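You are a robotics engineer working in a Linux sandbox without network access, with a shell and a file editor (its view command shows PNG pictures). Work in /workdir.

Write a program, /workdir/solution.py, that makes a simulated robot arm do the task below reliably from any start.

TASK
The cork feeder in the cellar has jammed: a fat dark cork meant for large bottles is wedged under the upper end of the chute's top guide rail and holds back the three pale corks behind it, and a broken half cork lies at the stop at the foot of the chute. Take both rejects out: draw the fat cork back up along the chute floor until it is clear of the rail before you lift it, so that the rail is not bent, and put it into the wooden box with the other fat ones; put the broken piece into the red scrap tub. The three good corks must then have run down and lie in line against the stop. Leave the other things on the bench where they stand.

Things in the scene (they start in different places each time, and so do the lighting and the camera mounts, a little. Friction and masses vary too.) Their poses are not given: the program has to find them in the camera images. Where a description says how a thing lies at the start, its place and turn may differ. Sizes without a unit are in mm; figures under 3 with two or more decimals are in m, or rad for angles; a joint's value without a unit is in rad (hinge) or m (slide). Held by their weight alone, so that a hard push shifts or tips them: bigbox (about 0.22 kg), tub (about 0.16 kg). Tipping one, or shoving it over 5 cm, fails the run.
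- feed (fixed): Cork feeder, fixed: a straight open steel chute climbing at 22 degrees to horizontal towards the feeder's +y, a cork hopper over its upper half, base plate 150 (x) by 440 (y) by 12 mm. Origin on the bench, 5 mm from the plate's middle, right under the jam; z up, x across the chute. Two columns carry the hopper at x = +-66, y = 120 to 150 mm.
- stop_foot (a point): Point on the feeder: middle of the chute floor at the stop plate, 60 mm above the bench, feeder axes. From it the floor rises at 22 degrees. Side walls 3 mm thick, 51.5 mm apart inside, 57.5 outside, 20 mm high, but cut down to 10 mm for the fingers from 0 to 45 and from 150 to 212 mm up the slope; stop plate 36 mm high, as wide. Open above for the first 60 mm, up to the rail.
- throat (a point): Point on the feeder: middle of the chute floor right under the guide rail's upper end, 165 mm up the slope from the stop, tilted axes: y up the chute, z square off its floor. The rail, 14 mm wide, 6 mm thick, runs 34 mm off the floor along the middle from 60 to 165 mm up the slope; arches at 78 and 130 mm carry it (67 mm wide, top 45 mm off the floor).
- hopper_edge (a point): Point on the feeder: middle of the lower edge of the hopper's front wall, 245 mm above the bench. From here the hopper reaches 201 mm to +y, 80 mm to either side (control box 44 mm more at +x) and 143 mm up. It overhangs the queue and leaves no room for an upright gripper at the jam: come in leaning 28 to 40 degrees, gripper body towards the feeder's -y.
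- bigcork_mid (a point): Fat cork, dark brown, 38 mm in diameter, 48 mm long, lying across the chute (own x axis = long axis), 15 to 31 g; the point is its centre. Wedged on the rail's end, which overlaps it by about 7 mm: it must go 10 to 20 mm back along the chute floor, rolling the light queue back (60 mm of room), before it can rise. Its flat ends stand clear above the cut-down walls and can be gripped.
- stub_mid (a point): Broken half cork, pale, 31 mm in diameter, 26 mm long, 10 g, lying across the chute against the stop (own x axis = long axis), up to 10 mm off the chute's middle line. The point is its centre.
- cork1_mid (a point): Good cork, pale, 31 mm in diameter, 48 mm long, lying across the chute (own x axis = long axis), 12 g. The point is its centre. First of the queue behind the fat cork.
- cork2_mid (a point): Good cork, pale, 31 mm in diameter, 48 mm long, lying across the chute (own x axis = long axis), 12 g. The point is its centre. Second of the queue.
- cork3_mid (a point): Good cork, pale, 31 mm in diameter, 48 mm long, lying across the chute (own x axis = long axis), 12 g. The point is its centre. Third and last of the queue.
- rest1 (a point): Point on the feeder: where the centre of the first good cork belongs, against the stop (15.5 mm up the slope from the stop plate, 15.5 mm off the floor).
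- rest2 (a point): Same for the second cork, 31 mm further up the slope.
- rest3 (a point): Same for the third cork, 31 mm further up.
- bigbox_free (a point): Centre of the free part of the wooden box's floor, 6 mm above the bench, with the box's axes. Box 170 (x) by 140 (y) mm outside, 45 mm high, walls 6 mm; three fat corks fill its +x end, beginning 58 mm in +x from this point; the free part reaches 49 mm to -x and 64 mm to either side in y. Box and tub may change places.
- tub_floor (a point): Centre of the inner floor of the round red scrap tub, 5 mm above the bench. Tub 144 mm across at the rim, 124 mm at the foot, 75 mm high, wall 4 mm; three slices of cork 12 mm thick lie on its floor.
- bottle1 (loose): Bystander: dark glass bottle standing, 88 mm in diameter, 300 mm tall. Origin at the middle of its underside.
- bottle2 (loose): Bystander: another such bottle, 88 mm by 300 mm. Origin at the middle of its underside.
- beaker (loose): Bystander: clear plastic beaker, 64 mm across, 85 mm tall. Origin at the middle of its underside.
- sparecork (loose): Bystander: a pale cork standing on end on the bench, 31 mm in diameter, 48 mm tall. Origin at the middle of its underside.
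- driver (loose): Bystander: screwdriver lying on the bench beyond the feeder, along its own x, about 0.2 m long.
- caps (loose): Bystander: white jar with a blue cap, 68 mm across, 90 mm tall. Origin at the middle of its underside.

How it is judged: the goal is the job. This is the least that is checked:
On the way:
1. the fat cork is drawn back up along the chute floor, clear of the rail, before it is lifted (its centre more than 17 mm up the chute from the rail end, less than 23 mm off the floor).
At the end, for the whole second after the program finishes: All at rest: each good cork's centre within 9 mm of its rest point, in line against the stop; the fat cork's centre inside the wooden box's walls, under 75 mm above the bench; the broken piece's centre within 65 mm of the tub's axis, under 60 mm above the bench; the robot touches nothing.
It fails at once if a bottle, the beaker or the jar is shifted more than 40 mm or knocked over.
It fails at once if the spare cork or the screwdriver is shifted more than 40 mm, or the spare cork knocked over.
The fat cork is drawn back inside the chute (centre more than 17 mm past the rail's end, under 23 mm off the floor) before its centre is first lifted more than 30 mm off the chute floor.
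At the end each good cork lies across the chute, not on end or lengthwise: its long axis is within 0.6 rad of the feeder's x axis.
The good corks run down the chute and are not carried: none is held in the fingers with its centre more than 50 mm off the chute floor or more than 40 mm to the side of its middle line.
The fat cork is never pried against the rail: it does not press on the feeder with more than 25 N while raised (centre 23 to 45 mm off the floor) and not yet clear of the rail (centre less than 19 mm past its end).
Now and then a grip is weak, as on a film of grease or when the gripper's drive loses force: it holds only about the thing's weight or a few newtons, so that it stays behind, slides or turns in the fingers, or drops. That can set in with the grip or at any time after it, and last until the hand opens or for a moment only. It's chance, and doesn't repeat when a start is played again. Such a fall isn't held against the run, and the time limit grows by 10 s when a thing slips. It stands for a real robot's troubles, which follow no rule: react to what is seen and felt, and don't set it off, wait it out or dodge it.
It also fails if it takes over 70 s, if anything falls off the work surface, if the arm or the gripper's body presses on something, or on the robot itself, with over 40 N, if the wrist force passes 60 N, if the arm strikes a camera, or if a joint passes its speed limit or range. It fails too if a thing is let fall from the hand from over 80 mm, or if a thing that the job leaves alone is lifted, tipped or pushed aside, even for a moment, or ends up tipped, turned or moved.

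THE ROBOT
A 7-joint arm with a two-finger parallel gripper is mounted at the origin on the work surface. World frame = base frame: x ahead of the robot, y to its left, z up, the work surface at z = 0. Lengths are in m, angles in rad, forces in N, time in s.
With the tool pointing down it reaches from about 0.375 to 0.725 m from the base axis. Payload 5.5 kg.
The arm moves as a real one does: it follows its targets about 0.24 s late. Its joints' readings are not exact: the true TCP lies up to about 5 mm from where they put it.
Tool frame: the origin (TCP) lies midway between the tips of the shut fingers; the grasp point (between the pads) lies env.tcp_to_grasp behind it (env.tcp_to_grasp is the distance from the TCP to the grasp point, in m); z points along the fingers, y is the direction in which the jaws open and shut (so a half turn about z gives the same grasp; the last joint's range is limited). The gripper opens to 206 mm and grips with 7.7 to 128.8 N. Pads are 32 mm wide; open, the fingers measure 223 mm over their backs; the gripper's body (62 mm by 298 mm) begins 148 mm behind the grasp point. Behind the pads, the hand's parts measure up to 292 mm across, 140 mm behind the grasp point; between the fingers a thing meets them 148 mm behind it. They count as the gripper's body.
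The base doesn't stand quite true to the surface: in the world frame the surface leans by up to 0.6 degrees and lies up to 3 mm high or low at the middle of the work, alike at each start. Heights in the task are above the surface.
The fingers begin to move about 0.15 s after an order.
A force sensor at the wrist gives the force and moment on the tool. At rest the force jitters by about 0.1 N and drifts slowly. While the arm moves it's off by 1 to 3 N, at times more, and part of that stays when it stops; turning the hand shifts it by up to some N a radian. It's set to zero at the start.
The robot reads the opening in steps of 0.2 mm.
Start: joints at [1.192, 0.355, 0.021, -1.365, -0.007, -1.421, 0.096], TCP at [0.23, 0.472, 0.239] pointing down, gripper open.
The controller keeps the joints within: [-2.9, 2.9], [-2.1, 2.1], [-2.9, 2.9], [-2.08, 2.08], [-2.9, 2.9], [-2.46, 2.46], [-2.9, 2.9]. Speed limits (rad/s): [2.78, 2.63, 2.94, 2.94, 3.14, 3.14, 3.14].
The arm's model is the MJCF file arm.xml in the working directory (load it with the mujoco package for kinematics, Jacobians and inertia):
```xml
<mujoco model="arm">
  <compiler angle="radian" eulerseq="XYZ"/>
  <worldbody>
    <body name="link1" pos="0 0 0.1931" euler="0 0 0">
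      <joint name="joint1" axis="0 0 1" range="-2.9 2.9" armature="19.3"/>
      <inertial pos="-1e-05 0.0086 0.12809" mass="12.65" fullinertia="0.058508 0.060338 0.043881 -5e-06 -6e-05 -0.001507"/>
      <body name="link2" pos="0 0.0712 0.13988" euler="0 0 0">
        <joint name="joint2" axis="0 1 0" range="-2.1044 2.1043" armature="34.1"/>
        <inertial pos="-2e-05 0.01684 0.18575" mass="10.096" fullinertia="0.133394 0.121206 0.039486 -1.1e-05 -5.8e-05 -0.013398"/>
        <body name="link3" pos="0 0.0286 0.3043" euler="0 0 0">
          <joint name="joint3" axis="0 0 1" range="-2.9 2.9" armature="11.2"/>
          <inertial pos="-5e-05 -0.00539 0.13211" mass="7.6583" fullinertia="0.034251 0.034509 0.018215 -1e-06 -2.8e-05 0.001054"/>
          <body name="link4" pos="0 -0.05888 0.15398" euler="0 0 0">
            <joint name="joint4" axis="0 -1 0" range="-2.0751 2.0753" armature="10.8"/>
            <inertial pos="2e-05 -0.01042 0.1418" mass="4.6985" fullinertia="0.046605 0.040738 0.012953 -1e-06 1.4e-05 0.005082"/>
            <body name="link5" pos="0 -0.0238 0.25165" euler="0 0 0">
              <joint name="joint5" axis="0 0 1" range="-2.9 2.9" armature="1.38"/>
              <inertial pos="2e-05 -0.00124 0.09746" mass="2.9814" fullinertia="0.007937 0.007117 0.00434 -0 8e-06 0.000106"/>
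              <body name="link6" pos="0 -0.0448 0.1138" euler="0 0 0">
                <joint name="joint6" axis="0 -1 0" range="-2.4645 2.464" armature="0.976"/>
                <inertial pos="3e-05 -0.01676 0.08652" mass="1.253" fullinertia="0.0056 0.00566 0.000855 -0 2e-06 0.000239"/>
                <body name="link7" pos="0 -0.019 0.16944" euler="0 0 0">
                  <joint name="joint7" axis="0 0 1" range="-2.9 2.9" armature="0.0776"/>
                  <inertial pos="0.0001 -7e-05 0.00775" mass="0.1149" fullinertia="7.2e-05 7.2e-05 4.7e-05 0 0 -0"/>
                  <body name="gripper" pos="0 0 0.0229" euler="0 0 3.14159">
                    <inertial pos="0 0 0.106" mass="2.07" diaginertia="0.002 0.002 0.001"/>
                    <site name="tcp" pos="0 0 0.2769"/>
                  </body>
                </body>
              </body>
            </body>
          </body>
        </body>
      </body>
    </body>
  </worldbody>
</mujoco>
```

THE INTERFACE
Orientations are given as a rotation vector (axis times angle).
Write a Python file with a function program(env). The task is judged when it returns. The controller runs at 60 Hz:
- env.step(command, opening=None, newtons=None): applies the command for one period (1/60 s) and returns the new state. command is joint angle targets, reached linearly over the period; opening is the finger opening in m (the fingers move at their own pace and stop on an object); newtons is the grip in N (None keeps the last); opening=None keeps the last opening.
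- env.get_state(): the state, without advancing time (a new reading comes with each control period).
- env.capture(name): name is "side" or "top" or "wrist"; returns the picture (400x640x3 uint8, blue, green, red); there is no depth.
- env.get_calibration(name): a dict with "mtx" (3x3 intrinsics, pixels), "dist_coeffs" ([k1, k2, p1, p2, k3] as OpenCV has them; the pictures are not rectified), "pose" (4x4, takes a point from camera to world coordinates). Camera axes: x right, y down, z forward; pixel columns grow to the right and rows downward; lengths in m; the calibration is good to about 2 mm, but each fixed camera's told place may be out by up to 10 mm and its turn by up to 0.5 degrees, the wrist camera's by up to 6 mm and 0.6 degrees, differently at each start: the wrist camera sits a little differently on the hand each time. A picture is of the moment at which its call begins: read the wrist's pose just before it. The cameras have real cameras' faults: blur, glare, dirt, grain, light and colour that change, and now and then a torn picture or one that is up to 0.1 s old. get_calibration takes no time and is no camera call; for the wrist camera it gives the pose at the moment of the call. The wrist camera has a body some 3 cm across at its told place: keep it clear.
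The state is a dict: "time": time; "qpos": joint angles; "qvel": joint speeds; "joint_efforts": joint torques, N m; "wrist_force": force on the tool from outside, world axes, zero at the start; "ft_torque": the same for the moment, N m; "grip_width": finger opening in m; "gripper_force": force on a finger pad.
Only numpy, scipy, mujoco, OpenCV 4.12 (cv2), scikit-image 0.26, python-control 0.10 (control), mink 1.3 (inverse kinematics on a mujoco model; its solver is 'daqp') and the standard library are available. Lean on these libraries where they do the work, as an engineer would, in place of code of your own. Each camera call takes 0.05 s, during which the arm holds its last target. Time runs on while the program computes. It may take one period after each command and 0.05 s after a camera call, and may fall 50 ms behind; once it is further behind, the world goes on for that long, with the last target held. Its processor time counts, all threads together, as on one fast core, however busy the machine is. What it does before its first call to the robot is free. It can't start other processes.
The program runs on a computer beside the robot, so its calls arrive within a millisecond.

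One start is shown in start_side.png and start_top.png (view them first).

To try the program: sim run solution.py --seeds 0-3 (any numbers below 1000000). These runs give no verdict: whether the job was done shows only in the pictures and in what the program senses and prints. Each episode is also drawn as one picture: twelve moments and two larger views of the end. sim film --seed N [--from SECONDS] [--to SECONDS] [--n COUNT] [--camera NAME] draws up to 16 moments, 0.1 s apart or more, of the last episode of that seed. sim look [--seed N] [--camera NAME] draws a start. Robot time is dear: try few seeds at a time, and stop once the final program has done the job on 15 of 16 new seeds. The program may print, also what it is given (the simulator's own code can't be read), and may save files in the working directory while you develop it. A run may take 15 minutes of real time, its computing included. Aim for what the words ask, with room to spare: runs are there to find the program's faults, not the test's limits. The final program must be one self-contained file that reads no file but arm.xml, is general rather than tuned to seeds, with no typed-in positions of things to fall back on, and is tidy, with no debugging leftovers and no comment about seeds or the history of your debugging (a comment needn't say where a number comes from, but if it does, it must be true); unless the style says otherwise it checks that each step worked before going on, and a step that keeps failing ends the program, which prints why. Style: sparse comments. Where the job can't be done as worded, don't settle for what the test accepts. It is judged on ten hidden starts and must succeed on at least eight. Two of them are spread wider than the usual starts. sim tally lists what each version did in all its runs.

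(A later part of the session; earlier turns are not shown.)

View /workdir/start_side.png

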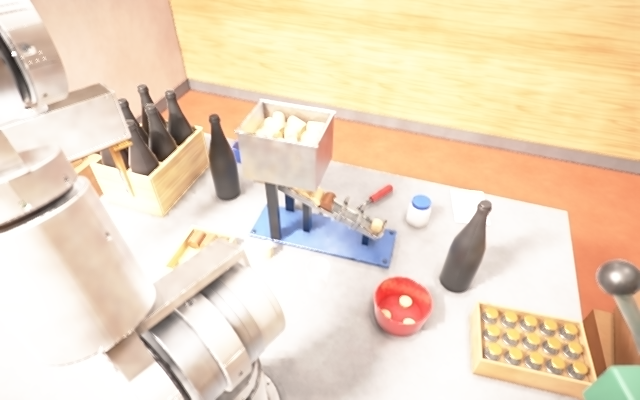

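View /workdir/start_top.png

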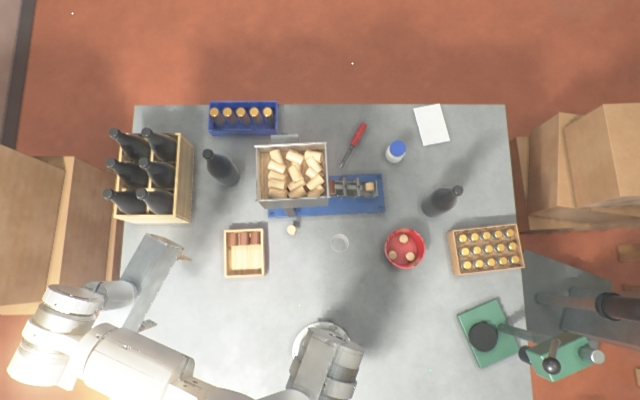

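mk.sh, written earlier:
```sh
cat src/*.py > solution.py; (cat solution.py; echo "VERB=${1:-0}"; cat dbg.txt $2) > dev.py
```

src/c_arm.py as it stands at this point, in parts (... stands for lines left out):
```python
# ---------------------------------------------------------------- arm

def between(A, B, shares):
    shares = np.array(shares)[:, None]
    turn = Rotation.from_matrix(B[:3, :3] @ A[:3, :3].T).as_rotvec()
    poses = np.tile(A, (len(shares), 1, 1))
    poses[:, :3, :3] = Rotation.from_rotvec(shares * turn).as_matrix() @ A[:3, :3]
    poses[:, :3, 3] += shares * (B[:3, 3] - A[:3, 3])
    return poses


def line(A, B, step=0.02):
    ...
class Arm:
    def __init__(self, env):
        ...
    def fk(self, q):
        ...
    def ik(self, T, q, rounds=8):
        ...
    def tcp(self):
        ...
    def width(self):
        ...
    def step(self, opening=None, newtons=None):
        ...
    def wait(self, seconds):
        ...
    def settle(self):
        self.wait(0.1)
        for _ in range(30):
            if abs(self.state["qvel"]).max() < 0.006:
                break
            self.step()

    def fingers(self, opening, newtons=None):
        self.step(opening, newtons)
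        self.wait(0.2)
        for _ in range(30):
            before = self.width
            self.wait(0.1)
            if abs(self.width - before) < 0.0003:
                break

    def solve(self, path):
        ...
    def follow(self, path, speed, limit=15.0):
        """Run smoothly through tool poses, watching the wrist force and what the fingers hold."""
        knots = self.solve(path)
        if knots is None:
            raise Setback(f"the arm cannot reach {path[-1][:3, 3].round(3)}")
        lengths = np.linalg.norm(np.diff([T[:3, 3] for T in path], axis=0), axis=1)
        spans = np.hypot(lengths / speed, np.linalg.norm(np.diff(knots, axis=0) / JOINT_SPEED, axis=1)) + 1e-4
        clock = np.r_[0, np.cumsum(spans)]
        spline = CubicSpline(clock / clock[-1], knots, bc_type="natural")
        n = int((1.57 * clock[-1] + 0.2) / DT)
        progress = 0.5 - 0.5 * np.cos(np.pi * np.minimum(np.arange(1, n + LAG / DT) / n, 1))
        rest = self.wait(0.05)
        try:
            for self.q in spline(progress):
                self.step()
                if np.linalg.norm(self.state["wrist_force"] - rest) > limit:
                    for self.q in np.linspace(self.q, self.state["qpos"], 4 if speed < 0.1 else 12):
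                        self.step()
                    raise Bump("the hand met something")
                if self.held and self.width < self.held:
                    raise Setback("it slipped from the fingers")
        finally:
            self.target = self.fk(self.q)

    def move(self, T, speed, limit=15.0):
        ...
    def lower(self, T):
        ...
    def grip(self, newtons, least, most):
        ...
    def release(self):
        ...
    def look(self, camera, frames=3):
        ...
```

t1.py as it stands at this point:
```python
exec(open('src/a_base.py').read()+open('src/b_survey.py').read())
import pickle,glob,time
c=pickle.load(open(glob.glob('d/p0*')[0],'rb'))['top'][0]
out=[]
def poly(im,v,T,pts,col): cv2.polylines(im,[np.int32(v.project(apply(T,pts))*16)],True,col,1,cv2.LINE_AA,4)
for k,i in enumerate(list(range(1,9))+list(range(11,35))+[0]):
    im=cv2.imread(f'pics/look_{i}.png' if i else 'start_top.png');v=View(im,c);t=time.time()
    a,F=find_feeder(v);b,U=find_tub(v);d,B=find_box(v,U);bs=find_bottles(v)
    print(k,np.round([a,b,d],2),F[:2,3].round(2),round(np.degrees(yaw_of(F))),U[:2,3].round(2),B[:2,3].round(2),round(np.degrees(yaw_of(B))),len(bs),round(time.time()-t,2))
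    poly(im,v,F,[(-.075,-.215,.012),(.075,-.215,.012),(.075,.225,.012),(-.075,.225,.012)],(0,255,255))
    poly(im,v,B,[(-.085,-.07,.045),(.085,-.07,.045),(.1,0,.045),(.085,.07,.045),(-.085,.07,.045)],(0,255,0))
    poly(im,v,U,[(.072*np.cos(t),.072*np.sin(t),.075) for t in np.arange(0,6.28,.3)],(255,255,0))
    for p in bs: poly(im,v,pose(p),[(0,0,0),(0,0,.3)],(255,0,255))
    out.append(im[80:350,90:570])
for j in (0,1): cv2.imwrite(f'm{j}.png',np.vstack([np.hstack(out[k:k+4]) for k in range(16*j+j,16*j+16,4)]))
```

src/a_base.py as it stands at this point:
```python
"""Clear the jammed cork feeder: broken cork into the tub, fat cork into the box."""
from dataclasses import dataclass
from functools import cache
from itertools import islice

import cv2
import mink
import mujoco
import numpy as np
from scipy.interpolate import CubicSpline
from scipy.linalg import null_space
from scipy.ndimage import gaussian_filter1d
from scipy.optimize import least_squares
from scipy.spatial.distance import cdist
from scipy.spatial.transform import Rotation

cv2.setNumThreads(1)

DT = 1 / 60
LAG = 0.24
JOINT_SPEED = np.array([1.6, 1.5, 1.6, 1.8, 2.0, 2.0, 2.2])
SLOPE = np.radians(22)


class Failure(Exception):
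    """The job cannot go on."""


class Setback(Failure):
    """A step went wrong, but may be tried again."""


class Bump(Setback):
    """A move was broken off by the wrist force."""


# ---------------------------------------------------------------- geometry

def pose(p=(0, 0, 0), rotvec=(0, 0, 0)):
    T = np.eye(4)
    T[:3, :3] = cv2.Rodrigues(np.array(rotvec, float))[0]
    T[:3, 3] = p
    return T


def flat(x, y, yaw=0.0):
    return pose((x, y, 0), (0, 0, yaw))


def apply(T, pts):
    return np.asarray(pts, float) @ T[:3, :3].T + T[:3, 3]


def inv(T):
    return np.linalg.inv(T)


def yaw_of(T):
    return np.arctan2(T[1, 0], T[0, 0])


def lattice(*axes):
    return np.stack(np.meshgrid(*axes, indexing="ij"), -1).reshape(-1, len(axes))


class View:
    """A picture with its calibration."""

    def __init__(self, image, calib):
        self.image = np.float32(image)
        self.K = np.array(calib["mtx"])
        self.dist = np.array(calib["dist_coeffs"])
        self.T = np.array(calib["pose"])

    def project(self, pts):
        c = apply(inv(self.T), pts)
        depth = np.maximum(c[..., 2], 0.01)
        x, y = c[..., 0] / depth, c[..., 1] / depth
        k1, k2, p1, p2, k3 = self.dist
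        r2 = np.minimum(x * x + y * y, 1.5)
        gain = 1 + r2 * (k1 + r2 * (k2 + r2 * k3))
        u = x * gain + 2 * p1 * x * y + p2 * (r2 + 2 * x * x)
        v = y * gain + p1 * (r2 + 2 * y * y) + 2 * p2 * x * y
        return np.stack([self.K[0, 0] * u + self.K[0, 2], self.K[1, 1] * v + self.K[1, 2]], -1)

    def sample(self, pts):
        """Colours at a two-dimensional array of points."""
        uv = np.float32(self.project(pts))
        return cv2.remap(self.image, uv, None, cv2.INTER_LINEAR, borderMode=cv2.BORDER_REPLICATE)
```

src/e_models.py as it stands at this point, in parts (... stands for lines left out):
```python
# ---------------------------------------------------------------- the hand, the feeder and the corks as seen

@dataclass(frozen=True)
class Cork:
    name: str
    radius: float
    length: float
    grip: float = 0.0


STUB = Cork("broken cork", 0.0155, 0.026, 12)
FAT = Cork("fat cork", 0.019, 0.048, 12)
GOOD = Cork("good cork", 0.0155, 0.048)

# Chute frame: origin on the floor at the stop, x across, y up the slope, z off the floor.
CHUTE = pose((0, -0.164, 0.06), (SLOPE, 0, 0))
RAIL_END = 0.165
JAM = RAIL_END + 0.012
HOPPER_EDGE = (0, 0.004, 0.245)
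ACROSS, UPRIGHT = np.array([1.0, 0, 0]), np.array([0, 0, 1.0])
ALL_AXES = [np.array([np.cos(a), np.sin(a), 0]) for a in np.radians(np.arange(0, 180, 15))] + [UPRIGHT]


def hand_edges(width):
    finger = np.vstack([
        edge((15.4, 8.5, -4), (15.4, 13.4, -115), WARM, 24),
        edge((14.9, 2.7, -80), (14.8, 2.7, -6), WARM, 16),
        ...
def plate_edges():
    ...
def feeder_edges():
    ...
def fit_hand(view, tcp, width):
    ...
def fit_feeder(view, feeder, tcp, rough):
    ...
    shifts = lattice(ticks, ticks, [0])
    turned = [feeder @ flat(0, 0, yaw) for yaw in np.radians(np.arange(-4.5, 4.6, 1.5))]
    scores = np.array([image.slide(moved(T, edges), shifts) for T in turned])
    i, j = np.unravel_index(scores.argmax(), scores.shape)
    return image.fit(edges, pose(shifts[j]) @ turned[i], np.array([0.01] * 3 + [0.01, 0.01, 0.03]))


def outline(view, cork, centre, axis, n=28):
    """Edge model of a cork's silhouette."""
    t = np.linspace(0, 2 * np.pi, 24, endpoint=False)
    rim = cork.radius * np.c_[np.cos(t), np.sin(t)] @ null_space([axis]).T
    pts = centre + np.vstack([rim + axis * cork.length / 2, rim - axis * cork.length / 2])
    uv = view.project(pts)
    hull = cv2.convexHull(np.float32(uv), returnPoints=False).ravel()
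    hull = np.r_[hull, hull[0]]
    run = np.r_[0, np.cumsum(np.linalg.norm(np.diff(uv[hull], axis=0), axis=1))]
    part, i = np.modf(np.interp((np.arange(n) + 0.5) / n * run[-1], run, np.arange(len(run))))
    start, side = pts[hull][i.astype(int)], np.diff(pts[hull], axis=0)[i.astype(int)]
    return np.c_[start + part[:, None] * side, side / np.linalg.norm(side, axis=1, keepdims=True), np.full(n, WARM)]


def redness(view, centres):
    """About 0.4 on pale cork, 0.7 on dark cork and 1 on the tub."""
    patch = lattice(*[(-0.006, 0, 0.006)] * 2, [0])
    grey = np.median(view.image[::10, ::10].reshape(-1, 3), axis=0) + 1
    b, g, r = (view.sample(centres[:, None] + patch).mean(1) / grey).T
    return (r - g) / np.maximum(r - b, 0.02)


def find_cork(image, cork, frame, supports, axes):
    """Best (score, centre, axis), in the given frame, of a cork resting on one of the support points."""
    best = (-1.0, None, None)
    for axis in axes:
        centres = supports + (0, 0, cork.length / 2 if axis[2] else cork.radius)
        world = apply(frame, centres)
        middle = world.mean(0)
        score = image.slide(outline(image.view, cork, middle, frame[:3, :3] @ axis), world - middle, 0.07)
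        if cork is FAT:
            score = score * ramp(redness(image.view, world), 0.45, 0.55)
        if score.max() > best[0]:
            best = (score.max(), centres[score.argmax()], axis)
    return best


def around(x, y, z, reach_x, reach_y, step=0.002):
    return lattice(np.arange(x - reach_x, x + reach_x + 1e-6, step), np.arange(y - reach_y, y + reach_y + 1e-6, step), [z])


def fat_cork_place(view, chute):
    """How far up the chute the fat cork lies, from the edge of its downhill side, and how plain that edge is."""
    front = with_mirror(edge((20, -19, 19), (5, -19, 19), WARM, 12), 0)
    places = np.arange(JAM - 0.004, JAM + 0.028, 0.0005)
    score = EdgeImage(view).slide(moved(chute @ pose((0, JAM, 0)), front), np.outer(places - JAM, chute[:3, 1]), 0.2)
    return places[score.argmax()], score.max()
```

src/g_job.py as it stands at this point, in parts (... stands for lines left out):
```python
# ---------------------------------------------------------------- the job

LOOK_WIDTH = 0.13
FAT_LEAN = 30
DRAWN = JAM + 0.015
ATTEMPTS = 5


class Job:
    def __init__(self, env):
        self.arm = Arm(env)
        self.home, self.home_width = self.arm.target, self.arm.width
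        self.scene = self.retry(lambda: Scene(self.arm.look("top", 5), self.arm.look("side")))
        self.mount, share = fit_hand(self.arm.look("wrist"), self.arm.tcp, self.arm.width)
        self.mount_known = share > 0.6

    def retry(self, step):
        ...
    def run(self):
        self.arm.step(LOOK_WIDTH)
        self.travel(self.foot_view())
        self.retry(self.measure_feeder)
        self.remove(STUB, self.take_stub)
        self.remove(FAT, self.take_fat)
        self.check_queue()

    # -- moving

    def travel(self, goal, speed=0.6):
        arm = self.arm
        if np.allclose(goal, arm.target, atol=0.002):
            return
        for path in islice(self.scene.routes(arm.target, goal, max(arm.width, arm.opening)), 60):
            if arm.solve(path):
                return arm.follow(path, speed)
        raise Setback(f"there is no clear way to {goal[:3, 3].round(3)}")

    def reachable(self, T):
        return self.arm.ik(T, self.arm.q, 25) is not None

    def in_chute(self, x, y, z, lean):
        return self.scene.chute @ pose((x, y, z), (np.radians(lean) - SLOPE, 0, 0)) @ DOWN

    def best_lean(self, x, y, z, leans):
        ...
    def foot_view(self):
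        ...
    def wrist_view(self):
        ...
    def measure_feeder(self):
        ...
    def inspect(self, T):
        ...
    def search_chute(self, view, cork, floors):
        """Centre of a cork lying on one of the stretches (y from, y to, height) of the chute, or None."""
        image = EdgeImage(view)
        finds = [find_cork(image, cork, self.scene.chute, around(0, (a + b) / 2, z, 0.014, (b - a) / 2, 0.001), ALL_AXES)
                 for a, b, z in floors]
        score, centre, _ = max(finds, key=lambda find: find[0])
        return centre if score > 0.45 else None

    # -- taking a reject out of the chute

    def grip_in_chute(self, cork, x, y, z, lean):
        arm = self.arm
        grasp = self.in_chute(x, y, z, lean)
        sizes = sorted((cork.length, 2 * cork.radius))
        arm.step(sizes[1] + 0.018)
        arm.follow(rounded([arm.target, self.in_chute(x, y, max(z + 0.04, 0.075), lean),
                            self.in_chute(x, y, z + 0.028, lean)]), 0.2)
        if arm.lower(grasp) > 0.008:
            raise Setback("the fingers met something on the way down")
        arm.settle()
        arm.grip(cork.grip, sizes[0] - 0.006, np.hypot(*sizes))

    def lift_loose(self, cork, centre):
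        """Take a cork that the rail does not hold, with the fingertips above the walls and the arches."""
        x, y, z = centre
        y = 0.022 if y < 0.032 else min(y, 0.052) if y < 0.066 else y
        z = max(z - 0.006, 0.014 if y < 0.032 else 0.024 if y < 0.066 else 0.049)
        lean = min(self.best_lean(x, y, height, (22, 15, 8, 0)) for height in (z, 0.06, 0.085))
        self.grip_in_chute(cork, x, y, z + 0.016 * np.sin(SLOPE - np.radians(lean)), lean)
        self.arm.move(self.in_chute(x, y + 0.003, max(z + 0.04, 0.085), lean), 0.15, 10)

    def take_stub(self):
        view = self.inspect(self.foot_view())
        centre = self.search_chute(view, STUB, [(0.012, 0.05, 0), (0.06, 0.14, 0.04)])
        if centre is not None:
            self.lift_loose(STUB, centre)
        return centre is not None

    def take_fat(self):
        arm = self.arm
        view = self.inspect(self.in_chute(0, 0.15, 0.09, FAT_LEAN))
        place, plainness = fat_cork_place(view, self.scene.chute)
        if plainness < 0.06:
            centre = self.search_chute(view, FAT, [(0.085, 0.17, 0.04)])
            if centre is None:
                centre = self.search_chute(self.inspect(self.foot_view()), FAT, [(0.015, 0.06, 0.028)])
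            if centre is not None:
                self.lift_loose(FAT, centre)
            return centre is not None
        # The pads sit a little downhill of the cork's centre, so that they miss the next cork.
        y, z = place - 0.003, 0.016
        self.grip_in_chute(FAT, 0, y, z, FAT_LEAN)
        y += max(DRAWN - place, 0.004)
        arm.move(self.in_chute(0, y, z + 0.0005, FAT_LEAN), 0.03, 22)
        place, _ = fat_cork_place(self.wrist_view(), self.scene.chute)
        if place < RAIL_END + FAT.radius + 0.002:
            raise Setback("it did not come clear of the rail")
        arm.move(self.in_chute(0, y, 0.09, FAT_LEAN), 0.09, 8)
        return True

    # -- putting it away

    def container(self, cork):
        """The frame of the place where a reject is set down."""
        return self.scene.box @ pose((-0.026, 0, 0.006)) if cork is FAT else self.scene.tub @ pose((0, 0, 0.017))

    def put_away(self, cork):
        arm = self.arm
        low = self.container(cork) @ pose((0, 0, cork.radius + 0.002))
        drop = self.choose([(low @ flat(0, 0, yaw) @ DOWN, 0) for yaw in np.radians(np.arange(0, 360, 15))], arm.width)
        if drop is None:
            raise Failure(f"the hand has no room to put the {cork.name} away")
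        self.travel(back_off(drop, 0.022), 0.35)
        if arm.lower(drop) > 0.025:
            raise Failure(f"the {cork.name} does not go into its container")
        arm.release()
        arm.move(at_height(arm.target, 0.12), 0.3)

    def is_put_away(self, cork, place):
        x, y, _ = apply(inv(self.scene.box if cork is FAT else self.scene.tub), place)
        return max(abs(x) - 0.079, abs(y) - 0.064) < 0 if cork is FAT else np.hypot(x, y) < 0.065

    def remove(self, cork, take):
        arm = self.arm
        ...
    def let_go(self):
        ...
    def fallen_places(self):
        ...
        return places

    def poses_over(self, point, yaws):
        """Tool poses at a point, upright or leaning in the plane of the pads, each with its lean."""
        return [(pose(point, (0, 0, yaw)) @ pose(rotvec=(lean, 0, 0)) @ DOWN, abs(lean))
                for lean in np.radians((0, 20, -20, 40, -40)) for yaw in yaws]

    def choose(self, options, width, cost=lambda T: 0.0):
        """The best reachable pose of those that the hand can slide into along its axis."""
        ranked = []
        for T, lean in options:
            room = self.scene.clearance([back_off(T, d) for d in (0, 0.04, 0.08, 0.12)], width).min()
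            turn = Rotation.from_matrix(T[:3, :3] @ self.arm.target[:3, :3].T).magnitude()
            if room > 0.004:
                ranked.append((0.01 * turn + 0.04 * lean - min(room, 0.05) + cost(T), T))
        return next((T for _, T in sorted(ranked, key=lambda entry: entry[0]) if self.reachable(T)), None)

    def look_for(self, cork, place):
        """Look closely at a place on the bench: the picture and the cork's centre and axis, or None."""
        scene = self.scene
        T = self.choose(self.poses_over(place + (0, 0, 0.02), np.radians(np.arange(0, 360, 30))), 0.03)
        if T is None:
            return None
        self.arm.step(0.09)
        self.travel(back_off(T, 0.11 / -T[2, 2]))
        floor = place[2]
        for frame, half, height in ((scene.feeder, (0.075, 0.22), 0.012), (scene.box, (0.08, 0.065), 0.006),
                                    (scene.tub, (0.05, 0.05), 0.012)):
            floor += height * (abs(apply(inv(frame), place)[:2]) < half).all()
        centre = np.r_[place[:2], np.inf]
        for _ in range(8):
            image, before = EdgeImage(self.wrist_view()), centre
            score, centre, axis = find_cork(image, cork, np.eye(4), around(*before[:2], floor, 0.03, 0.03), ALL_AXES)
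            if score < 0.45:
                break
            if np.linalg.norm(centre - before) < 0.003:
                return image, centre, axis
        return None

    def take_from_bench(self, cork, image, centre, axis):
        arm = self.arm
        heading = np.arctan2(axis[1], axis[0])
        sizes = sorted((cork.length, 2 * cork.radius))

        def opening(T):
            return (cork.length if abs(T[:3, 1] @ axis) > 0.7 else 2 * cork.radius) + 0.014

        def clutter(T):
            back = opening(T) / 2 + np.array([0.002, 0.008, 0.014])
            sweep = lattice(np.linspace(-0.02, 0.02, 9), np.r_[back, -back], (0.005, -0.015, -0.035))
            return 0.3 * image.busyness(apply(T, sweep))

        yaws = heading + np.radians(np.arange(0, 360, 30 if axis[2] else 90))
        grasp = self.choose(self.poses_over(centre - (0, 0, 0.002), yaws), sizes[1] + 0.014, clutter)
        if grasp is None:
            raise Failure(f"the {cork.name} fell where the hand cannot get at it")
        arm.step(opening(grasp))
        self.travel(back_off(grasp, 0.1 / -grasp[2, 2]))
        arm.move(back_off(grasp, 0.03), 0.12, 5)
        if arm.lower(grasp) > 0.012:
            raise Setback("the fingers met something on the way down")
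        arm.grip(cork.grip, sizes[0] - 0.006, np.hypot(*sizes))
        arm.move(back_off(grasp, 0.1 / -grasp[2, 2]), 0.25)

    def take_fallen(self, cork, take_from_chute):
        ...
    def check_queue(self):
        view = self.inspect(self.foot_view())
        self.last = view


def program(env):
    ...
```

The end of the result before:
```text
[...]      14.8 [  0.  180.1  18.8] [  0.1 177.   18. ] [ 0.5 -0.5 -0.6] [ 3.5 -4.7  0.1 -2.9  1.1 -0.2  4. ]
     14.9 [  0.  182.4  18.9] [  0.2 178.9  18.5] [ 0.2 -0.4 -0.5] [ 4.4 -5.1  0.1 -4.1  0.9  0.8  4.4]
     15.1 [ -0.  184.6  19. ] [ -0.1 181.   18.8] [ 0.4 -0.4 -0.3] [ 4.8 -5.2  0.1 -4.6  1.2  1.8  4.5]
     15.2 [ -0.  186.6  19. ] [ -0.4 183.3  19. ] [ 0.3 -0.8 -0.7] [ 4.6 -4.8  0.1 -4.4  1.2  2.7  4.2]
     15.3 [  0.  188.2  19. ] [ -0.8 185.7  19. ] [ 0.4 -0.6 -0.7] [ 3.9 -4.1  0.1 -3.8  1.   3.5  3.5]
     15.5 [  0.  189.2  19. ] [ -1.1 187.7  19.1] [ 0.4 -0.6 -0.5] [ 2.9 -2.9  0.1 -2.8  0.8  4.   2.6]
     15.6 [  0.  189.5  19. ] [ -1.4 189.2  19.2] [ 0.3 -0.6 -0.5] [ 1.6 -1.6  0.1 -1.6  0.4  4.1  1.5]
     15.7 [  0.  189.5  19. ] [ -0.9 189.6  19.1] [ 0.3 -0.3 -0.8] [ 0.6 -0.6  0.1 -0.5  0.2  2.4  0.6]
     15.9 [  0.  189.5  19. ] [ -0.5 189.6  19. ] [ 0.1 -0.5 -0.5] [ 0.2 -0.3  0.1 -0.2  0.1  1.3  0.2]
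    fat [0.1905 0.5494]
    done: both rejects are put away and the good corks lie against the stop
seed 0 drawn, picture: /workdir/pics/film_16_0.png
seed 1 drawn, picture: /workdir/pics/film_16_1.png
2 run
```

```bash
cd /workdir; python - <<'E'
def sub(f,*prs):
    s=open(f).read()
    for p in prs:
        if len(p)==2: assert p[0] in s,p[0]; s=s.replace(*p)
        else: a=s.index(p[0]);b=s.index(p[1],a) if p[1] else len(s);s=s[:a]+p[2]+s[b:]
    open(f,'w').write(s)
import inspect
open('ed.py','w').write('''def sub(f,*prs):
    s=open(f).read()
    for p in prs:
        if len(p)==2: assert p[0] in s,p[0]; s=s.replace(*p)
        else: a=s.index(p[0]);b=s.index(p[1],a) if p[1] else len(s);s=s[:a]+p[2]+s[b:]
    open(f,'w').write(s)
''')
sub('src/c_arm.py',
('        n = int((1.57','        rest =','''        ease = min(clock[-1], 0.45) + 0.1
        pace = tukey(int((clock[-1] + ease + 0.1) / DT), 2 * ease / (clock[-1] + ease + 0.1))
        progress = np.r_[np.cumsum(pace) / pace.sum(), np.ones(round(LAG / DT))]
'''),
('    def fingers','''    def arrive(self):
        for _ in range(90):
            if np.linalg.norm((self.tcp - self.target)[:3, 3]) < 0.0008:
                break
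            self.step()

    def fingers'''))
sub('src/a_base.py',('from scipy.spatial.distance','from scipy.signal.windows import tukey\nfrom scipy.spatial.distance'))
sub('src/e_models.py',
('def fat_cork_place',None,'''def find_flank(view, chute, cork, side, low, high):
    """How far up the chute a cork lies, from its uphill (1) or downhill (-1) edge, and how plain that edge is."""
    r = 1000 * cork.radius
    flank = with_mirror(edge((14 - 6 * side, side * r, r), (14 + 6 * side, side * r, r), WARM, 12), 0)
    places = np.arange(low, high, 0.0005)
    score = EdgeImage(view).slide(moved(chute @ pose((0, low, 0)), flank), np.outer(places - low, chute[:3, 1]), 0.2)
    return places[score.argmax()], score.max()


'''),
('def outline(view, cork, centre, axis, n=28)','def outline(view, cork, centre, axis, kind, n=28)'),('keepdims=True), np.full(n, WARM)]','keepdims=True), np.full(n, kind)]'),
('supports, axes):','supports, kind=WARM):'),('for axis in axes','for axis in AXES'),('ALL_AXES','AXES'),
('        score = image.slide(outline(image.view, cork, middle, frame[:3, :3] @ axis), world','        score = image.slide(outline(image.view, cork, middle, frame[:3, :3] @ axis, kind), world'),
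('        if cork is FAT:','        if cork is FAT and kind == WARM:'),
('ACROSS, UPRIGHT = np.array([1.0, 0, 0]), np.array([0, 0, 1.0])\n',''),('[UPRIGHT]','[np.array([0, 0, 1.0])]'))
sub('src/g_job.py',(', ALL_AXES',''),('FAT_LEAN = 30\n',''),
('        self.mount_known = share > 0.6\n','        self.mount_known = share > 0.6\n        self.jammed = True\n'),
('    def travel','    def reachable','''    def route(self, goal):
        arm = self.arm
        paths = islice(self.scene.routes(arm.target, goal, max(arm.width, arm.opening)), 60)
        return next((path for path in paths if arm.solve(path)), None)

    def travel(self, goal):
        if np.allclose(goal, self.arm.target, atol=0.002):
            return
        path = self.route(goal)
        if path is None:
            raise Setback(f"there is no clear way to {goal[:3, 3].round(3)}")
        self.arm.follow(path, 0.55)

'''),
('    def grip_in_chute','    def lift_loose','''    def reach_into_chute(self, cork, x, y, z, lean):
        arm = self.arm
        arm.step(max(cork.length, 2 * cork.radius) + 0.018)
        arm.follow(rounded([arm.target, self.in_chute(x, y, max(z + 0.04, 0.072), lean),
                            self.in_chute(x, y, z + 0.028, lean)]), 0.2)
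        if arm.lower(self.in_chute(x, y, z, lean)) > 0.008:
            raise Setback("the fingers met something on the way down")

'''),
("        self.grip_in_chute(cork, x, y, z + 0.016 * np.sin(SLOPE - np.radians(lean)), lean)\n","        self.reach_into_chute(cork, x, y, z + 0.016 * np.sin(SLOPE - np.radians(lean)), lean)\n        self.arm.grip(cork)\n"),
('    def take_fat','    # -- putting','''    def take_fat(self):
        y, z, lean = (0.15, 0.09, 31) if self.reachable(self.in_chute(0, 0.145, 0.115, 31)) else (0.171, 0.072, 28.5)
        view = self.inspect(self.in_chute(0, y, z, lean))
        place, plainness = find_flank(view, self.scene.chute, FAT, -1, JAM - 0.004, JAM + 0.016)
        if self.jammed or plainness > 0.06:
            self.draw_and_lift(JAM if self.jammed else place, lean)
            return True
        centre = self.search_chute(view, FAT, [(0.085, 0.17, 0.04)])
        if centre is None:
            centre = self.search_chute(self.inspect(self.foot_view()), FAT, [(0.015, 0.06, 0.028)])
        if centre is not None:
            self.lift_loose(FAT, centre)
        return centre is not None

    def draw_and_lift(self, place, lean):
        arm = self.arm
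        # The pads sit a little downhill of the cork's centre, so that they miss the next cork.
        y, z = place - 0.0025, 0.0172
        # Ending the approach in the draw's direction takes up the joints' friction; else the cork is ground into the floor.
        self.reach_into_chute(FAT, 0, y - 0.0035, z - 0.0015, lean)
        arm.move(self.in_chute(0, y, z, lean), 0.05, 8)
        arm.arrive()
        arm.grip(FAT)
        draw = max(DRAWN - place, 0.004)
        arm.follow([self.in_chute(0, y + d, z + 0.0013 * np.tanh(d / 0.003), lean)
                    for d in np.linspace(0, draw, 11)], 0.02, 20)
        place, _ = find_flank(self.wrist_view(), self.scene.chute, FAT, -1, JAM - 0.004, JAM + 0.028)
        if place < RAIL_END + FAT.radius + 0.003:
            raise Setback("it did not come clear of the rail")
        self.jammed = False
        arm.move(self.in_chute(0, y + draw, 0.085, lean), 0.09, 8)

'''),
('        drop = self.choose','    def is_put_away','''        options = [(low @ flat(0, 0, yaw) @ DOWN, 0) for yaw in np.radians(np.arange(0, 360, 15))]
        for drop in islice(self.ranked(options, arm.width), 4):
            path = self.route(back_off(drop, 0.022))
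            if path is not None:
                break
        else:
            raise Failure(f"the hand has no room to put the {cork.name} away")
        arm.follow(path, 0.3)
        if arm.lower(drop) > 0.03:
            raise Failure(f"the {cork.name} does not go into its container")
        arm.release()
        arm.move(at_height(arm.target, 0.12), 0.3)
        score, _, _ = find_cork(EdgeImage(self.wrist_view()), cork, self.container(cork),
                                around(0, 0, 0, 0.044, 0.044), ANY)
        if score < 0.45:
            raise Setback("it is not to be seen in its container")

'''),
('    def choose(','    def ranked('),('The best reachable pose of those that the hand can slide into along its axis.','The reachable poses that the hand can slide into along its axis, the roomier ones first.'),
('return next((T for _, T in sorted(ranked, key=lambda entry: entry[0]) if self.reachable(T)), None)','return (T for _, T in sorted(ranked, key=lambda entry: entry[0]) if self.reachable(T))'),
("T = self.choose(self.poses_over(place + (0, 0, 0.02), np.radians(np.arange(0, 360, 30))), 0.03)","T = next(self.ranked(self.poses_over(place + (0, 0, 0.02), np.radians(np.arange(0, 360, 30))), 0.03), None)"),
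("grasp = self.choose(self.poses_over(centre - (0, 0, 0.002), yaws), sizes[1] + 0.014, clutter)","grasp = next(self.ranked(self.poses_over(centre - (0, 0, 0.004), yaws), 0.06, clutter), None)"),
("        sizes = sorted((cork.length, 2 * cork.radius))\n",""),
("arm.grip(cork.grip, sizes[0] - 0.006, np.hypot(*sizes))","arm.grip(cork)"),
("        self.check_queue()","        self.retry(self.check_queue)"),
("        self.last = view\n",'''        for side, rest in ((-1, GOOD.radius), (1, 5 * GOOD.radius)):
            place, plainness = find_flank(view, self.scene.chute, GOOD, side, rest - 0.008, rest + 0.025)
            if abs(place - rest) > 0.006 or plainness < 0.03:
                raise Setback("the good corks do not lie in line against the stop")
'''))
sub('src/c_arm.py',('    def grip','            raise','''    def grip(self, cork):
        least = min(cork.length, 2 * cork.radius) - 0.006
        self.fingers(0.0, GRIP_FORCE)
        if not least < self.width < np.hypot(cork.length, 2 * cork.radius):
'''),('def between','GRIP_FORCE = 14\n\n\ndef between'))
sub('src/e_models.py',('    grip: float = 0.0\n',''),(', 12)\nFAT',')\nFAT'),('0.048, 12)','0.048)'))
sub('dbg.txt',("'fat_cork_place',lambda r,*a:print('fat'","'find_flank',lambda r,*a:print('flank'"))
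E
sh mk.sh 1; sim run dev.py --seeds 8-11
```

```text
seed 8: ran (39.93 s, 1.25 s of it while the program computed)
  peaks (forces smoothed over 0.04 s; joint_speed as a share of its limit): {'wrist_N': 3.2, 'joint_speed': 0.42}
  printed:
    hand 0.86;   4.8 move [ 0.588 -0.065  0.148] zmax 0.29 F 3.7 w 130.1 g 0.0
    hand 0.88; fit 0.99 z -4.5; feeder 584_115 tub [ 0.365  0.294 -0.006] box [ 0.434 -0.257 -0.006] [[0.53, -0.48], [0.73, 0.65]]
    fit 0.99 z -4.5; find 0.95 [0.008 0.015 0.016] [1. 0. 0.]; find 0.32 [-0.008  0.101  0.056] [0. 1. 0.];   7.1 move [ 0.599 -0.044  0.103] zmax 0.15 F 2.0 w 49.0 g 0.0
      8.8 move [ 0.599 -0.033  0.077] zmax 0.10 F 1.0 w 49.0 g 0.0
      9.2 grip 25.9 14.0 [ 0.6 -0.5  0.8]
     10.6 move [ 0.599 -0.057  0.144] zmax 0.14 F 2.1 w 25.9 g 14.0
     14.4 move [0.365 0.294 0.05 ] zmax 0.29 F 3.9 w 25.9 g 14.0
     16.0 move [0.365 0.294 0.028] zmax 0.05 F 1.7 w 25.9 g 14.0
     17.6 move [0.365 0.294 0.12 ] zmax 0.12 F 2.9 w 37.9 g 0.0
    find 0.97 [-0.01   0.008  0.016] [0.5 0.9 0. ];  21.2 move [0.586 0.057 0.195] zmax 0.21 F 4.6 w 130.1 g 0.0
    fit 0.98 z -4.5; flank [0.1765 0.2579]
     22.9 move [0.584 0.094 0.16 ] zmax 0.20 F 2.1 w 66.1 g 0.0
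     24.6 move [0.584 0.104 0.134] zmax 0.16 F 1.3 w 66.1 g 0.0
     25.2 move [0.584 0.107 0.137] zmax 0.14 F 1.0 w 66.1 g 0.0
     26.2 grip 47.8 14.0 [ 0.4 -0.  -1. ]
     27.9 move [0.583 0.121 0.144] zmax 0.14 F 1.6 w 47.8 g 14.0
    flank [0.192  0.3289]
     29.8 move [0.584 0.096 0.205] zmax 0.21 F 2.3 w 47.8 g 14.0
     32.5 move [ 0.408 -0.255  0.043] zmax 0.22 F 3.2 w 47.8 g 14.0
     34.1 move [ 0.408 -0.255  0.021] zmax 0.04 F 1.0 w 47.8 g 14.0
     35.8 move [ 0.408 -0.255  0.12 ] zmax 0.12 F 3.2 w 59.8 g 0.0
    find 0.84 [0.    0.002 0.019] [1.  0.3 0. ];  38.0 move [ 0.591 -0.057  0.144] zmax 0.16 F 3.5 w 130.1 g 0.0
    fit 0.98 z -4.5; flank [0.015  0.5769]
    flank [0.0765 0.5089]
    done: both rejects are put away and the good corks lie against the stop
seed 9: ran (41.41 s, 1.41 s of it while the program computed)
  peaks (forces smoothed over 0.04 s; joint_speed as a share of its limit): {'wrist_N': 9.59, 'joint_speed': 0.37}
  printed:
    hand 0.88;   5.1 move [ 0.646 -0.168  0.148] zmax 0.29 F 5.1 w 130.1 g 0.0
    hand 0.94; fit 0.97 z -3.8; feeder 634_3 tub [ 0.395  0.305 -0.005] box [ 0.437 -0.279 -0.007] [[0.6, -0.46], [0.69, 0.35]]
    fit 0.97 z -3.9; find 0.85 [-0.005  0.015  0.016] [1. 0. 0.]; find 0.36 [-0.008  0.102  0.056] [0. 1. 0.];   7.4 move [ 0.636 -0.156  0.103] zmax 0.15 F 1.7 w 49.0 g 0.0
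      9.1 move [ 0.635 -0.145  0.077] zmax 0.10 F 0.6 w 49.0 g 0.0
      9.6 grip 25.9 14.0 [ 0.  -0.2  0.7]
     11.0 move [ 0.636 -0.169  0.144] zmax 0.14 F 9.7 w 25.9 g 14.0
     15.6 move [0.394 0.304 0.052] zmax 0.28 F 3.5 w 25.9 g 14.0
     17.1 move [0.395 0.304 0.03 ] zmax 0.05 F 0.9 w 25.9 g 14.0
     18.8 move [0.395 0.304 0.12 ] zmax 0.12 F 3.6 w 37.9 g 0.0
    find 0.89 [-0.002  0.014  0.016] [0.9 0.5 0. ];  22.8 move [ 0.635 -0.056  0.196] zmax 0.29 F 6.0 w 130.1 g 0.0
    fit 1.00 z -3.9; flank [0.1755 0.3312]
     24.5 move [ 0.635 -0.018  0.161] zmax 0.20 F 1.6 w 66.1 g 0.0
     26.2 move [ 0.635 -0.007  0.135] zmax 0.16 F 0.9 w 66.1 g 0.0
     26.9 move [ 0.634 -0.005  0.137] zmax 0.14 F 0.4 w 66.1 g 0.0
     27.6 grip 47.8 14.0 [-0.3 -0.  -0.4]
     29.3 move [0.634 0.009 0.144] zmax 0.14 F 1.0 w 47.8 g 14.0
    flank [0.1895 0.1278]
     31.2 move [ 0.634 -0.016  0.206] zmax 0.21 F 1.6 w 47.8 g 14.0
     33.9 move [ 0.41  -0.281  0.042] zmax 0.22 F 3.0 w 47.8 g 14.0
     35.4 move [ 0.411 -0.281  0.02 ] zmax 0.04 F 0.7 w 47.8 g 14.0
     37.1 move [ 0.411 -0.281  0.12 ] zmax 0.12 F 2.6 w 59.8 g 0.0
    find 0.83 [0.    0.    0.019] [1. 0. 0.];  39.5 move [ 0.641 -0.168  0.144] zmax 0.16 F 4.3 w 130.1 g 0.0
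    fit 0.98 z -3.8; flank [0.015  0.3562]
    flank [0.077  0.3569]
    done: both rejects are put away and the good corks lie against the stop
seed 10: ran (40.81 s, 1.18 s of it while the program computed)
  peaks (forces smoothed over 0.04 s; joint_speed as a share of its limit): {'wrist_N': 3.48, 'joint_speed': 0.38}
  printed:
    hand 0.83;   5.0 move [ 0.637 -0.23   0.148] zmax 0.25 F 4.4 w 130.1 g 0.0
    hand 0.98; fit 0.97 z -4.5; feeder 692_-65 tub [ 0.402 -0.341 -0.006] box [ 0.398  0.287 -0.008] [[0.57, -0.41], [0.68, 0.36]]
    fit 0.97 z -4.5; find 0.97 [-0.006  0.016  0.016] [1. 0. 0.]; find 0.32 [-0.01   0.107  0.056] [1. 0. 0.];   7.3 move [ 0.643 -0.217  0.103] zmax 0.15 F 1.9 w 49.0 g 0.0
      9.0 move [ 0.646 -0.207  0.077] zmax 0.10 F 0.9 w 49.0 g 0.0
      9.4 grip 25.9 14.0 [-0.2 -0.6  1.1]
     10.9 move [ 0.639 -0.23   0.144] zmax 0.14 F 2.4 w 25.9 g 14.0
     13.3 move [ 0.401 -0.341  0.05 ] zmax 0.16 F 3.3 w 25.9 g 14.0
     14.8 move [ 0.401 -0.341  0.028] zmax 0.05 F 0.8 w 25.9 g 14.0
     16.5 move [ 0.401 -0.341  0.12 ] zmax 0.12 F 3.0 w 37.9 g 0.0
    find 0.94 [0.022 0.034 0.013] [0. 0. 1.];  19.0 move [ 0.675 -0.122  0.195] zmax 0.21 F 3.6 w 130.1 g 0.0
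    fit 0.97 z -4.6; flank [0.177  0.3714]
     20.8 move [ 0.685 -0.086  0.16 ] zmax 0.20 F 1.8 w 66.1 g 0.0
     22.5 move [ 0.689 -0.076  0.134] zmax 0.16 F 0.7 w 66.1 g 0.0
     23.1 move [ 0.689 -0.073  0.137] zmax 0.14 F 0.4 w 66.1 g 0.0
     24.0 grip 47.8 14.0 [-0.  -0.1 -0.2]
     25.7 move [ 0.693 -0.06   0.144] zmax 0.14 F 1.1 w 47.8 g 14.0
    flank [0.1905 0.4465]
     27.7 move [ 0.685 -0.084  0.205] zmax 0.21 F 1.7 w 47.8 g 14.0
     31.8 move [0.372 0.284 0.041] zmax 0.22 F 4.3 w 47.8 g 14.0
     33.3 move [0.372 0.284 0.019] zmax 0.04 F 0.8 w 47.8 g 14.0
     35.1 move [0.372 0.284 0.12 ] zmax 0.12 F 2.6 w 59.8 g 0.0
    find 0.96 [0.    0.002 0.019] [-1.   0.3  0. ];  38.8 move [ 0.645 -0.231  0.144] zmax 0.19 F 4.4 w 130.1 g 0.0
    fit 0.95 z -4.8; flank [0.0165 0.4802]
    flank [0.0775 0.6347]
    done: both rejects are put away and the good corks lie against the stop
seed 11: ran (69.25 s, 1.57 s of it while the program computed)
  peaks (forces smoothed over 0.04 s; joint_speed as a share of its limit): {'wrist_N': 8.05, 'joint_speed': 0.44}
  printed:
    hand 0.87;   5.2 move [ 0.483 -0.175  0.148] zmax 0.29 F 3.3 w 130.1 g 0.0
    hand 0.88; fit 1.00 z -4.8; feeder 556_-11 tub [ 0.389 -0.331 -0.005] box [ 0.355  0.305 -0.008] [[0.59, -0.46], [0.67, 0.36]]
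    fit 1.00 z -4.8; find 0.93 [0.01  0.015 0.016] [1. 0. 0.]; find 0.34 [-0.011  0.108  0.056] [1. 0. 0.];   7.6 move [ 0.513 -0.165  0.103] zmax 0.15 F 2.1 w 49.0 g 0.0
      9.3 move [ 0.517 -0.155  0.077] zmax 0.10 F 1.1 w 49.0 g 0.0
      9.7 grip 25.9 14.0 [-0.2 -0.7  1.2]
     11.1 move [ 0.508 -0.178  0.144] zmax 0.14 F 2.1 w 25.9 g 14.0
     13.1 move [ 0.388 -0.331  0.051] zmax 0.16 F 3.2 w 25.9 g 14.0
     14.7 move [ 0.388 -0.331  0.029] zmax 0.05 F 0.7 w 25.9 g 14.0
     16.3 move [ 0.388 -0.331  0.12 ] zmax 0.12 F 2.2 w 37.9 g 0.0
    find 0.94 [ 0.002 -0.002  0.016] [1. 0. 0.];  18.5 move [ 0.536 -0.066  0.195] zmax 0.21 F 3.3 w 130.1 g 0.0
    fit 0.95 z -4.6; flank [0.1765 0.4018]
     20.1 move [ 0.549 -0.032  0.16 ] zmax 0.19 F 1.7 w 66.1 g 0.0
     21.9 move [ 0.552 -0.022  0.134] zmax 0.16 F 0.9 w 66.1 g 0.0
     22.5 move [ 0.553 -0.019  0.137] zmax 0.14 F 0.7 w 66.1 g 0.0
     23.4 grip 47.8 14.0 [ 0.1 -0.4 -0.6]
     25.1 move [ 0.558 -0.006  0.144] zmax 0.14 F 1.2 w 47.8 g 14.0
    flank [0.192  0.3476]
    fat cork: the hand met something
     27.9 move [ 0.546 -0.041  0.205] zmax 0.21 F 9.6 w 59.8 g 0.0
    fit 0.96 z -4.8; flank [0.1765 0.5972]
     29.9 move [ 0.549 -0.032  0.16 ] zmax 0.21 F 2.1 w 66.1 g 0.0
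     31.6 move [ 0.552 -0.022  0.134] zmax 0.16 F 0.9 w 66.1 g 0.0
     32.3 move [ 0.553 -0.019  0.136] zmax 0.14 F 0.8 w 66.1 g 0.0
     33.2 grip 47.8 14.0 [ 0.2  0.3 -0.7]
     35.0 move [ 0.558 -0.006  0.143] zmax 0.14 F 3.0 w 47.8 g 14.0
    flank [0.19   0.3557]
    fat cork: the hand met something
     37.8 move [ 0.546 -0.04   0.205] zmax 0.20 F 9.8 w 59.8 g 0.0
    fit 0.96 z -4.9; flank [0.1765 0.5776]
     39.8 move [ 0.549 -0.032  0.159] zmax 0.20 F 2.6 w 66.1 g 0.0
     41.5 move [ 0.552 -0.022  0.134] zmax 0.16 F 0.9 w 66.1 g 0.0
     42.1 move [ 0.553 -0.019  0.136] zmax 0.14 F 0.8 w 66.1 g 0.0
     43.0 grip 47.8 14.0 [ 0.5  0.3 -0.7]
     44.8 move [ 0.558 -0.006  0.143] zmax 0.14 F 1.9 w 47.8 g 14.0
    flank [0.1915 0.3626]
    fat cork: the hand met something
     47.6 move [ 0.546 -0.04   0.205] zmax 0.20 F 8.4 w 59.8 g 0.0
    fit 0.96 z -4.9; flank [0.1765 0.609 ]
     49.5 move [ 0.549 -0.032  0.159] zmax 0.20 F 2.1 w 66.1 g 0.0
     51.3 move [ 0.552 -0.022  0.134] zmax 0.16 F 0.9 w 66.1 g 0.0
     51.9 move [ 0.553 -0.02   0.136] zmax 0.14 F 0.8 w 66.1 g 0.0
     52.9 grip 47.8 14.0 [ 0.4  0.3 -1. ]
     54.6 move [ 0.558 -0.006  0.143] zmax 0.14 F 1.6 w 47.8 g 13.0
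    flank [0.1915 0.362 ]
     56.5 move [ 0.549 -0.03   0.205] zmax 0.20 F 6.7 w 47.8 g 13.0
     60.1 move [0.33  0.297 0.041] zmax 0.29 F 3.5 w 47.8 g 13.0
     61.7 move [0.33  0.297 0.019] zmax 0.04 F 0.6 w 47.8 g 13.0
     63.5 move [0.33  0.297 0.12 ] zmax 0.12 F 2.4 w 59.8 g 0.0
    find 0.75 [0.    0.    0.019] [-0.9  0.5  0. ];  67.3 move [ 0.5   -0.174  0.143] zmax 0.19 F 3.7 w 130.1 g 0.0
    fit 0.97 z -5.1; flank [0.0155 0.5322]
    flank [0.077  0.5015]
    done: both rejects are put away and the good corks lie against the stop
seed 8 drawn, picture: /workdir/pics/film_20_8.png
seed 9 drawn, picture: /workdir/pics/film_20_9.png
seed 10 drawn, picture: /workdir/pics/film_20_10.png
seed 11 drawn, picture: /workdir/pics/film_20_11.png
4 run
```

View /workdir/pics/film_20_11.png

```bash
cd /workdir; cat > x.txt <<'E'
def _run(self):
    arm=self.arm;np.set_printoptions(suppress=True)
    arm.step(LOOK_WIDTH);self.travel(self.foot_view());self.retry(self.measure_feeder)
    n=[0]
    def lg(r,s,*a):
        n[0]+=1;C=self.scene.chute
        if n[0]%3==0 and not self.jammed:print(_t(),(apply(inv(C),s.fk(s.q)[:3,3])*1e3).round(1),(apply(inv(C),s.tcp[:3,3])*1e3).round(1),(s.state['wrist_force']@C[:3,:3]).round(1),((s.q-s.state['qpos'])*1e3).round(1))
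    _wrap(Arm,'step',lg)
    self.take_fat()
Job.run=_run
E
sh mk.sh 0 x.txt; sim run dev.py --seeds 11-11
```

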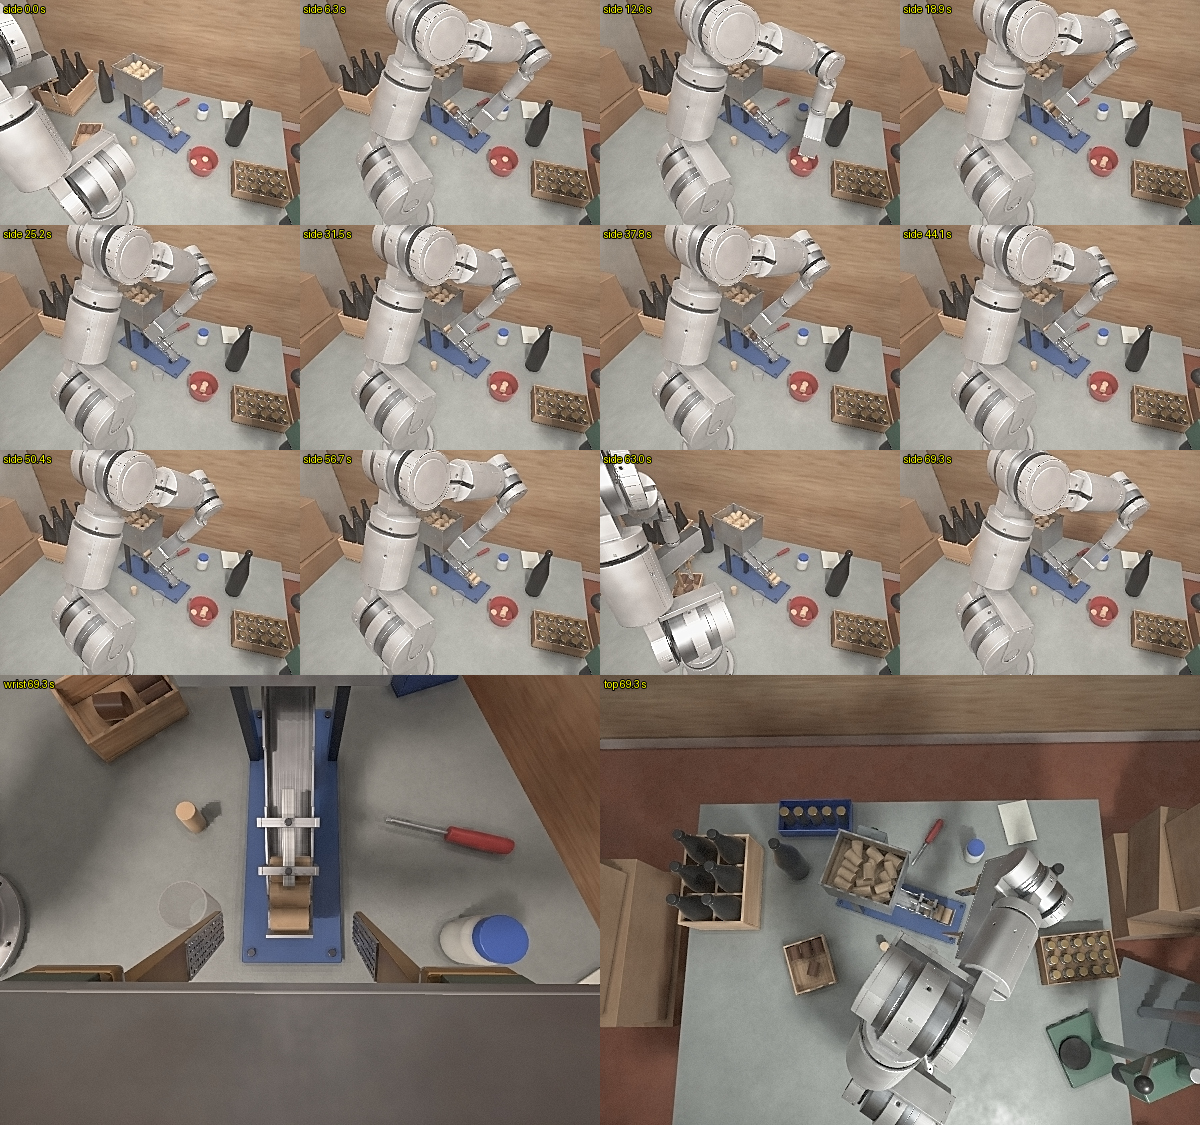

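```text
seed 11: ran (15.77 s, 1.27 s of it while the program computed)
  peaks (forces smoothed over 0.04 s; joint_speed as a share of its limit): {'wrist_N': 9.96, 'joint_speed': 0.44}
  printed:
    hand 0.87; hand 0.89; fit 1.00 z -4.8; feeder 556_-11 tub [ 0.389 -0.331 -0.005] box [ 0.355  0.305 -0.008] [[0.59, -0.46], [0.67, 0.36]]
    fit 0.91 z -4.7; flank [0.1765 0.4502]
     12.0 grip 47.8 14.0 [ 0.2 -0.3 -0.6]
    flank [0.192  0.3636]
     13.9 [ -0.  189.5  18.5] [ -0.8 189.7  18.5] [ 0.  -0.7 -0.4] [ 0.2 -0.1  0.   0.  -0.2  1.9  0. ]
     14.0 [ -0.  189.5  18.5] [ -0.8 189.7  18.6] [ 0.1 -0.8 -0.4] [ 0.1 -0.   0.1 -0.  -0.2  1.9 -0. ]
     14.1 [  0.  189.5  18.5] [ -0.8 189.7  18.5] [-0.6 -0.7 -0.2] [ 0.1 -0.1  0.1  0.1 -0.2  1.8  0.1]
     14.1 [  0.  189.5  18.8] [ -0.5 189.7  18.5] [-0.2 -0.7 -0.2] [-0.1 -0.3  0.   0.4 -0.3  0.6  0.2]
     14.2 [  0.  189.5  19.4] [ -0.3 189.6  18.5] [ 0.1 -0.7 -0.3] [-0.5 -0.8 -0.   1.1 -0.6 -1.1  0.6]
     14.2 [  0.  189.5  20.4] [ -0.3 189.6  18.5] [ 0.1 -0.7 -0.1] [-1.1 -1.8 -0.1  2.4 -1.2 -3.5  1.4]
     14.2 [  0.  189.5  22. ] [ -0.2 189.7  18.6] [-0.1 -0.7 -0.4] [-2.1 -3.2 -0.2  4.3 -2.  -7.   2.4]
     14.3 [  0.  189.5  24.2] [  0.1 189.7  18.9] [-0.3 -0.7 -0.5] [ -3.5  -4.9  -0.4   6.7  -3.1 -11.7   3.6]
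     14.3 [  0.  189.5  26.9] [  0.7 189.9  19.4] [-0.6 -0.7 -0.9] [ -5.2  -7.   -0.6   9.4  -4.5 -17.8   5. ]
     14.4 [  0.  189.5  30.2] [  1.2 190.2  20.1] [-8.5 -2.3 -3.2] [ -7.2  -9.2  -0.8  12.5  -6.1 -24.4   6.5]
     14.4 [  0.8 190.   23.5] [  1.1 191.   21.2] [-1.9 -0.9 -1.2] [-2.4 -1.7 -0.3  2.7 -2.1 -5.3  1.1]
    stopped: the hand met something
seed 11 drawn, picture: /workdir/pics/film_21_11.png
1 run
```

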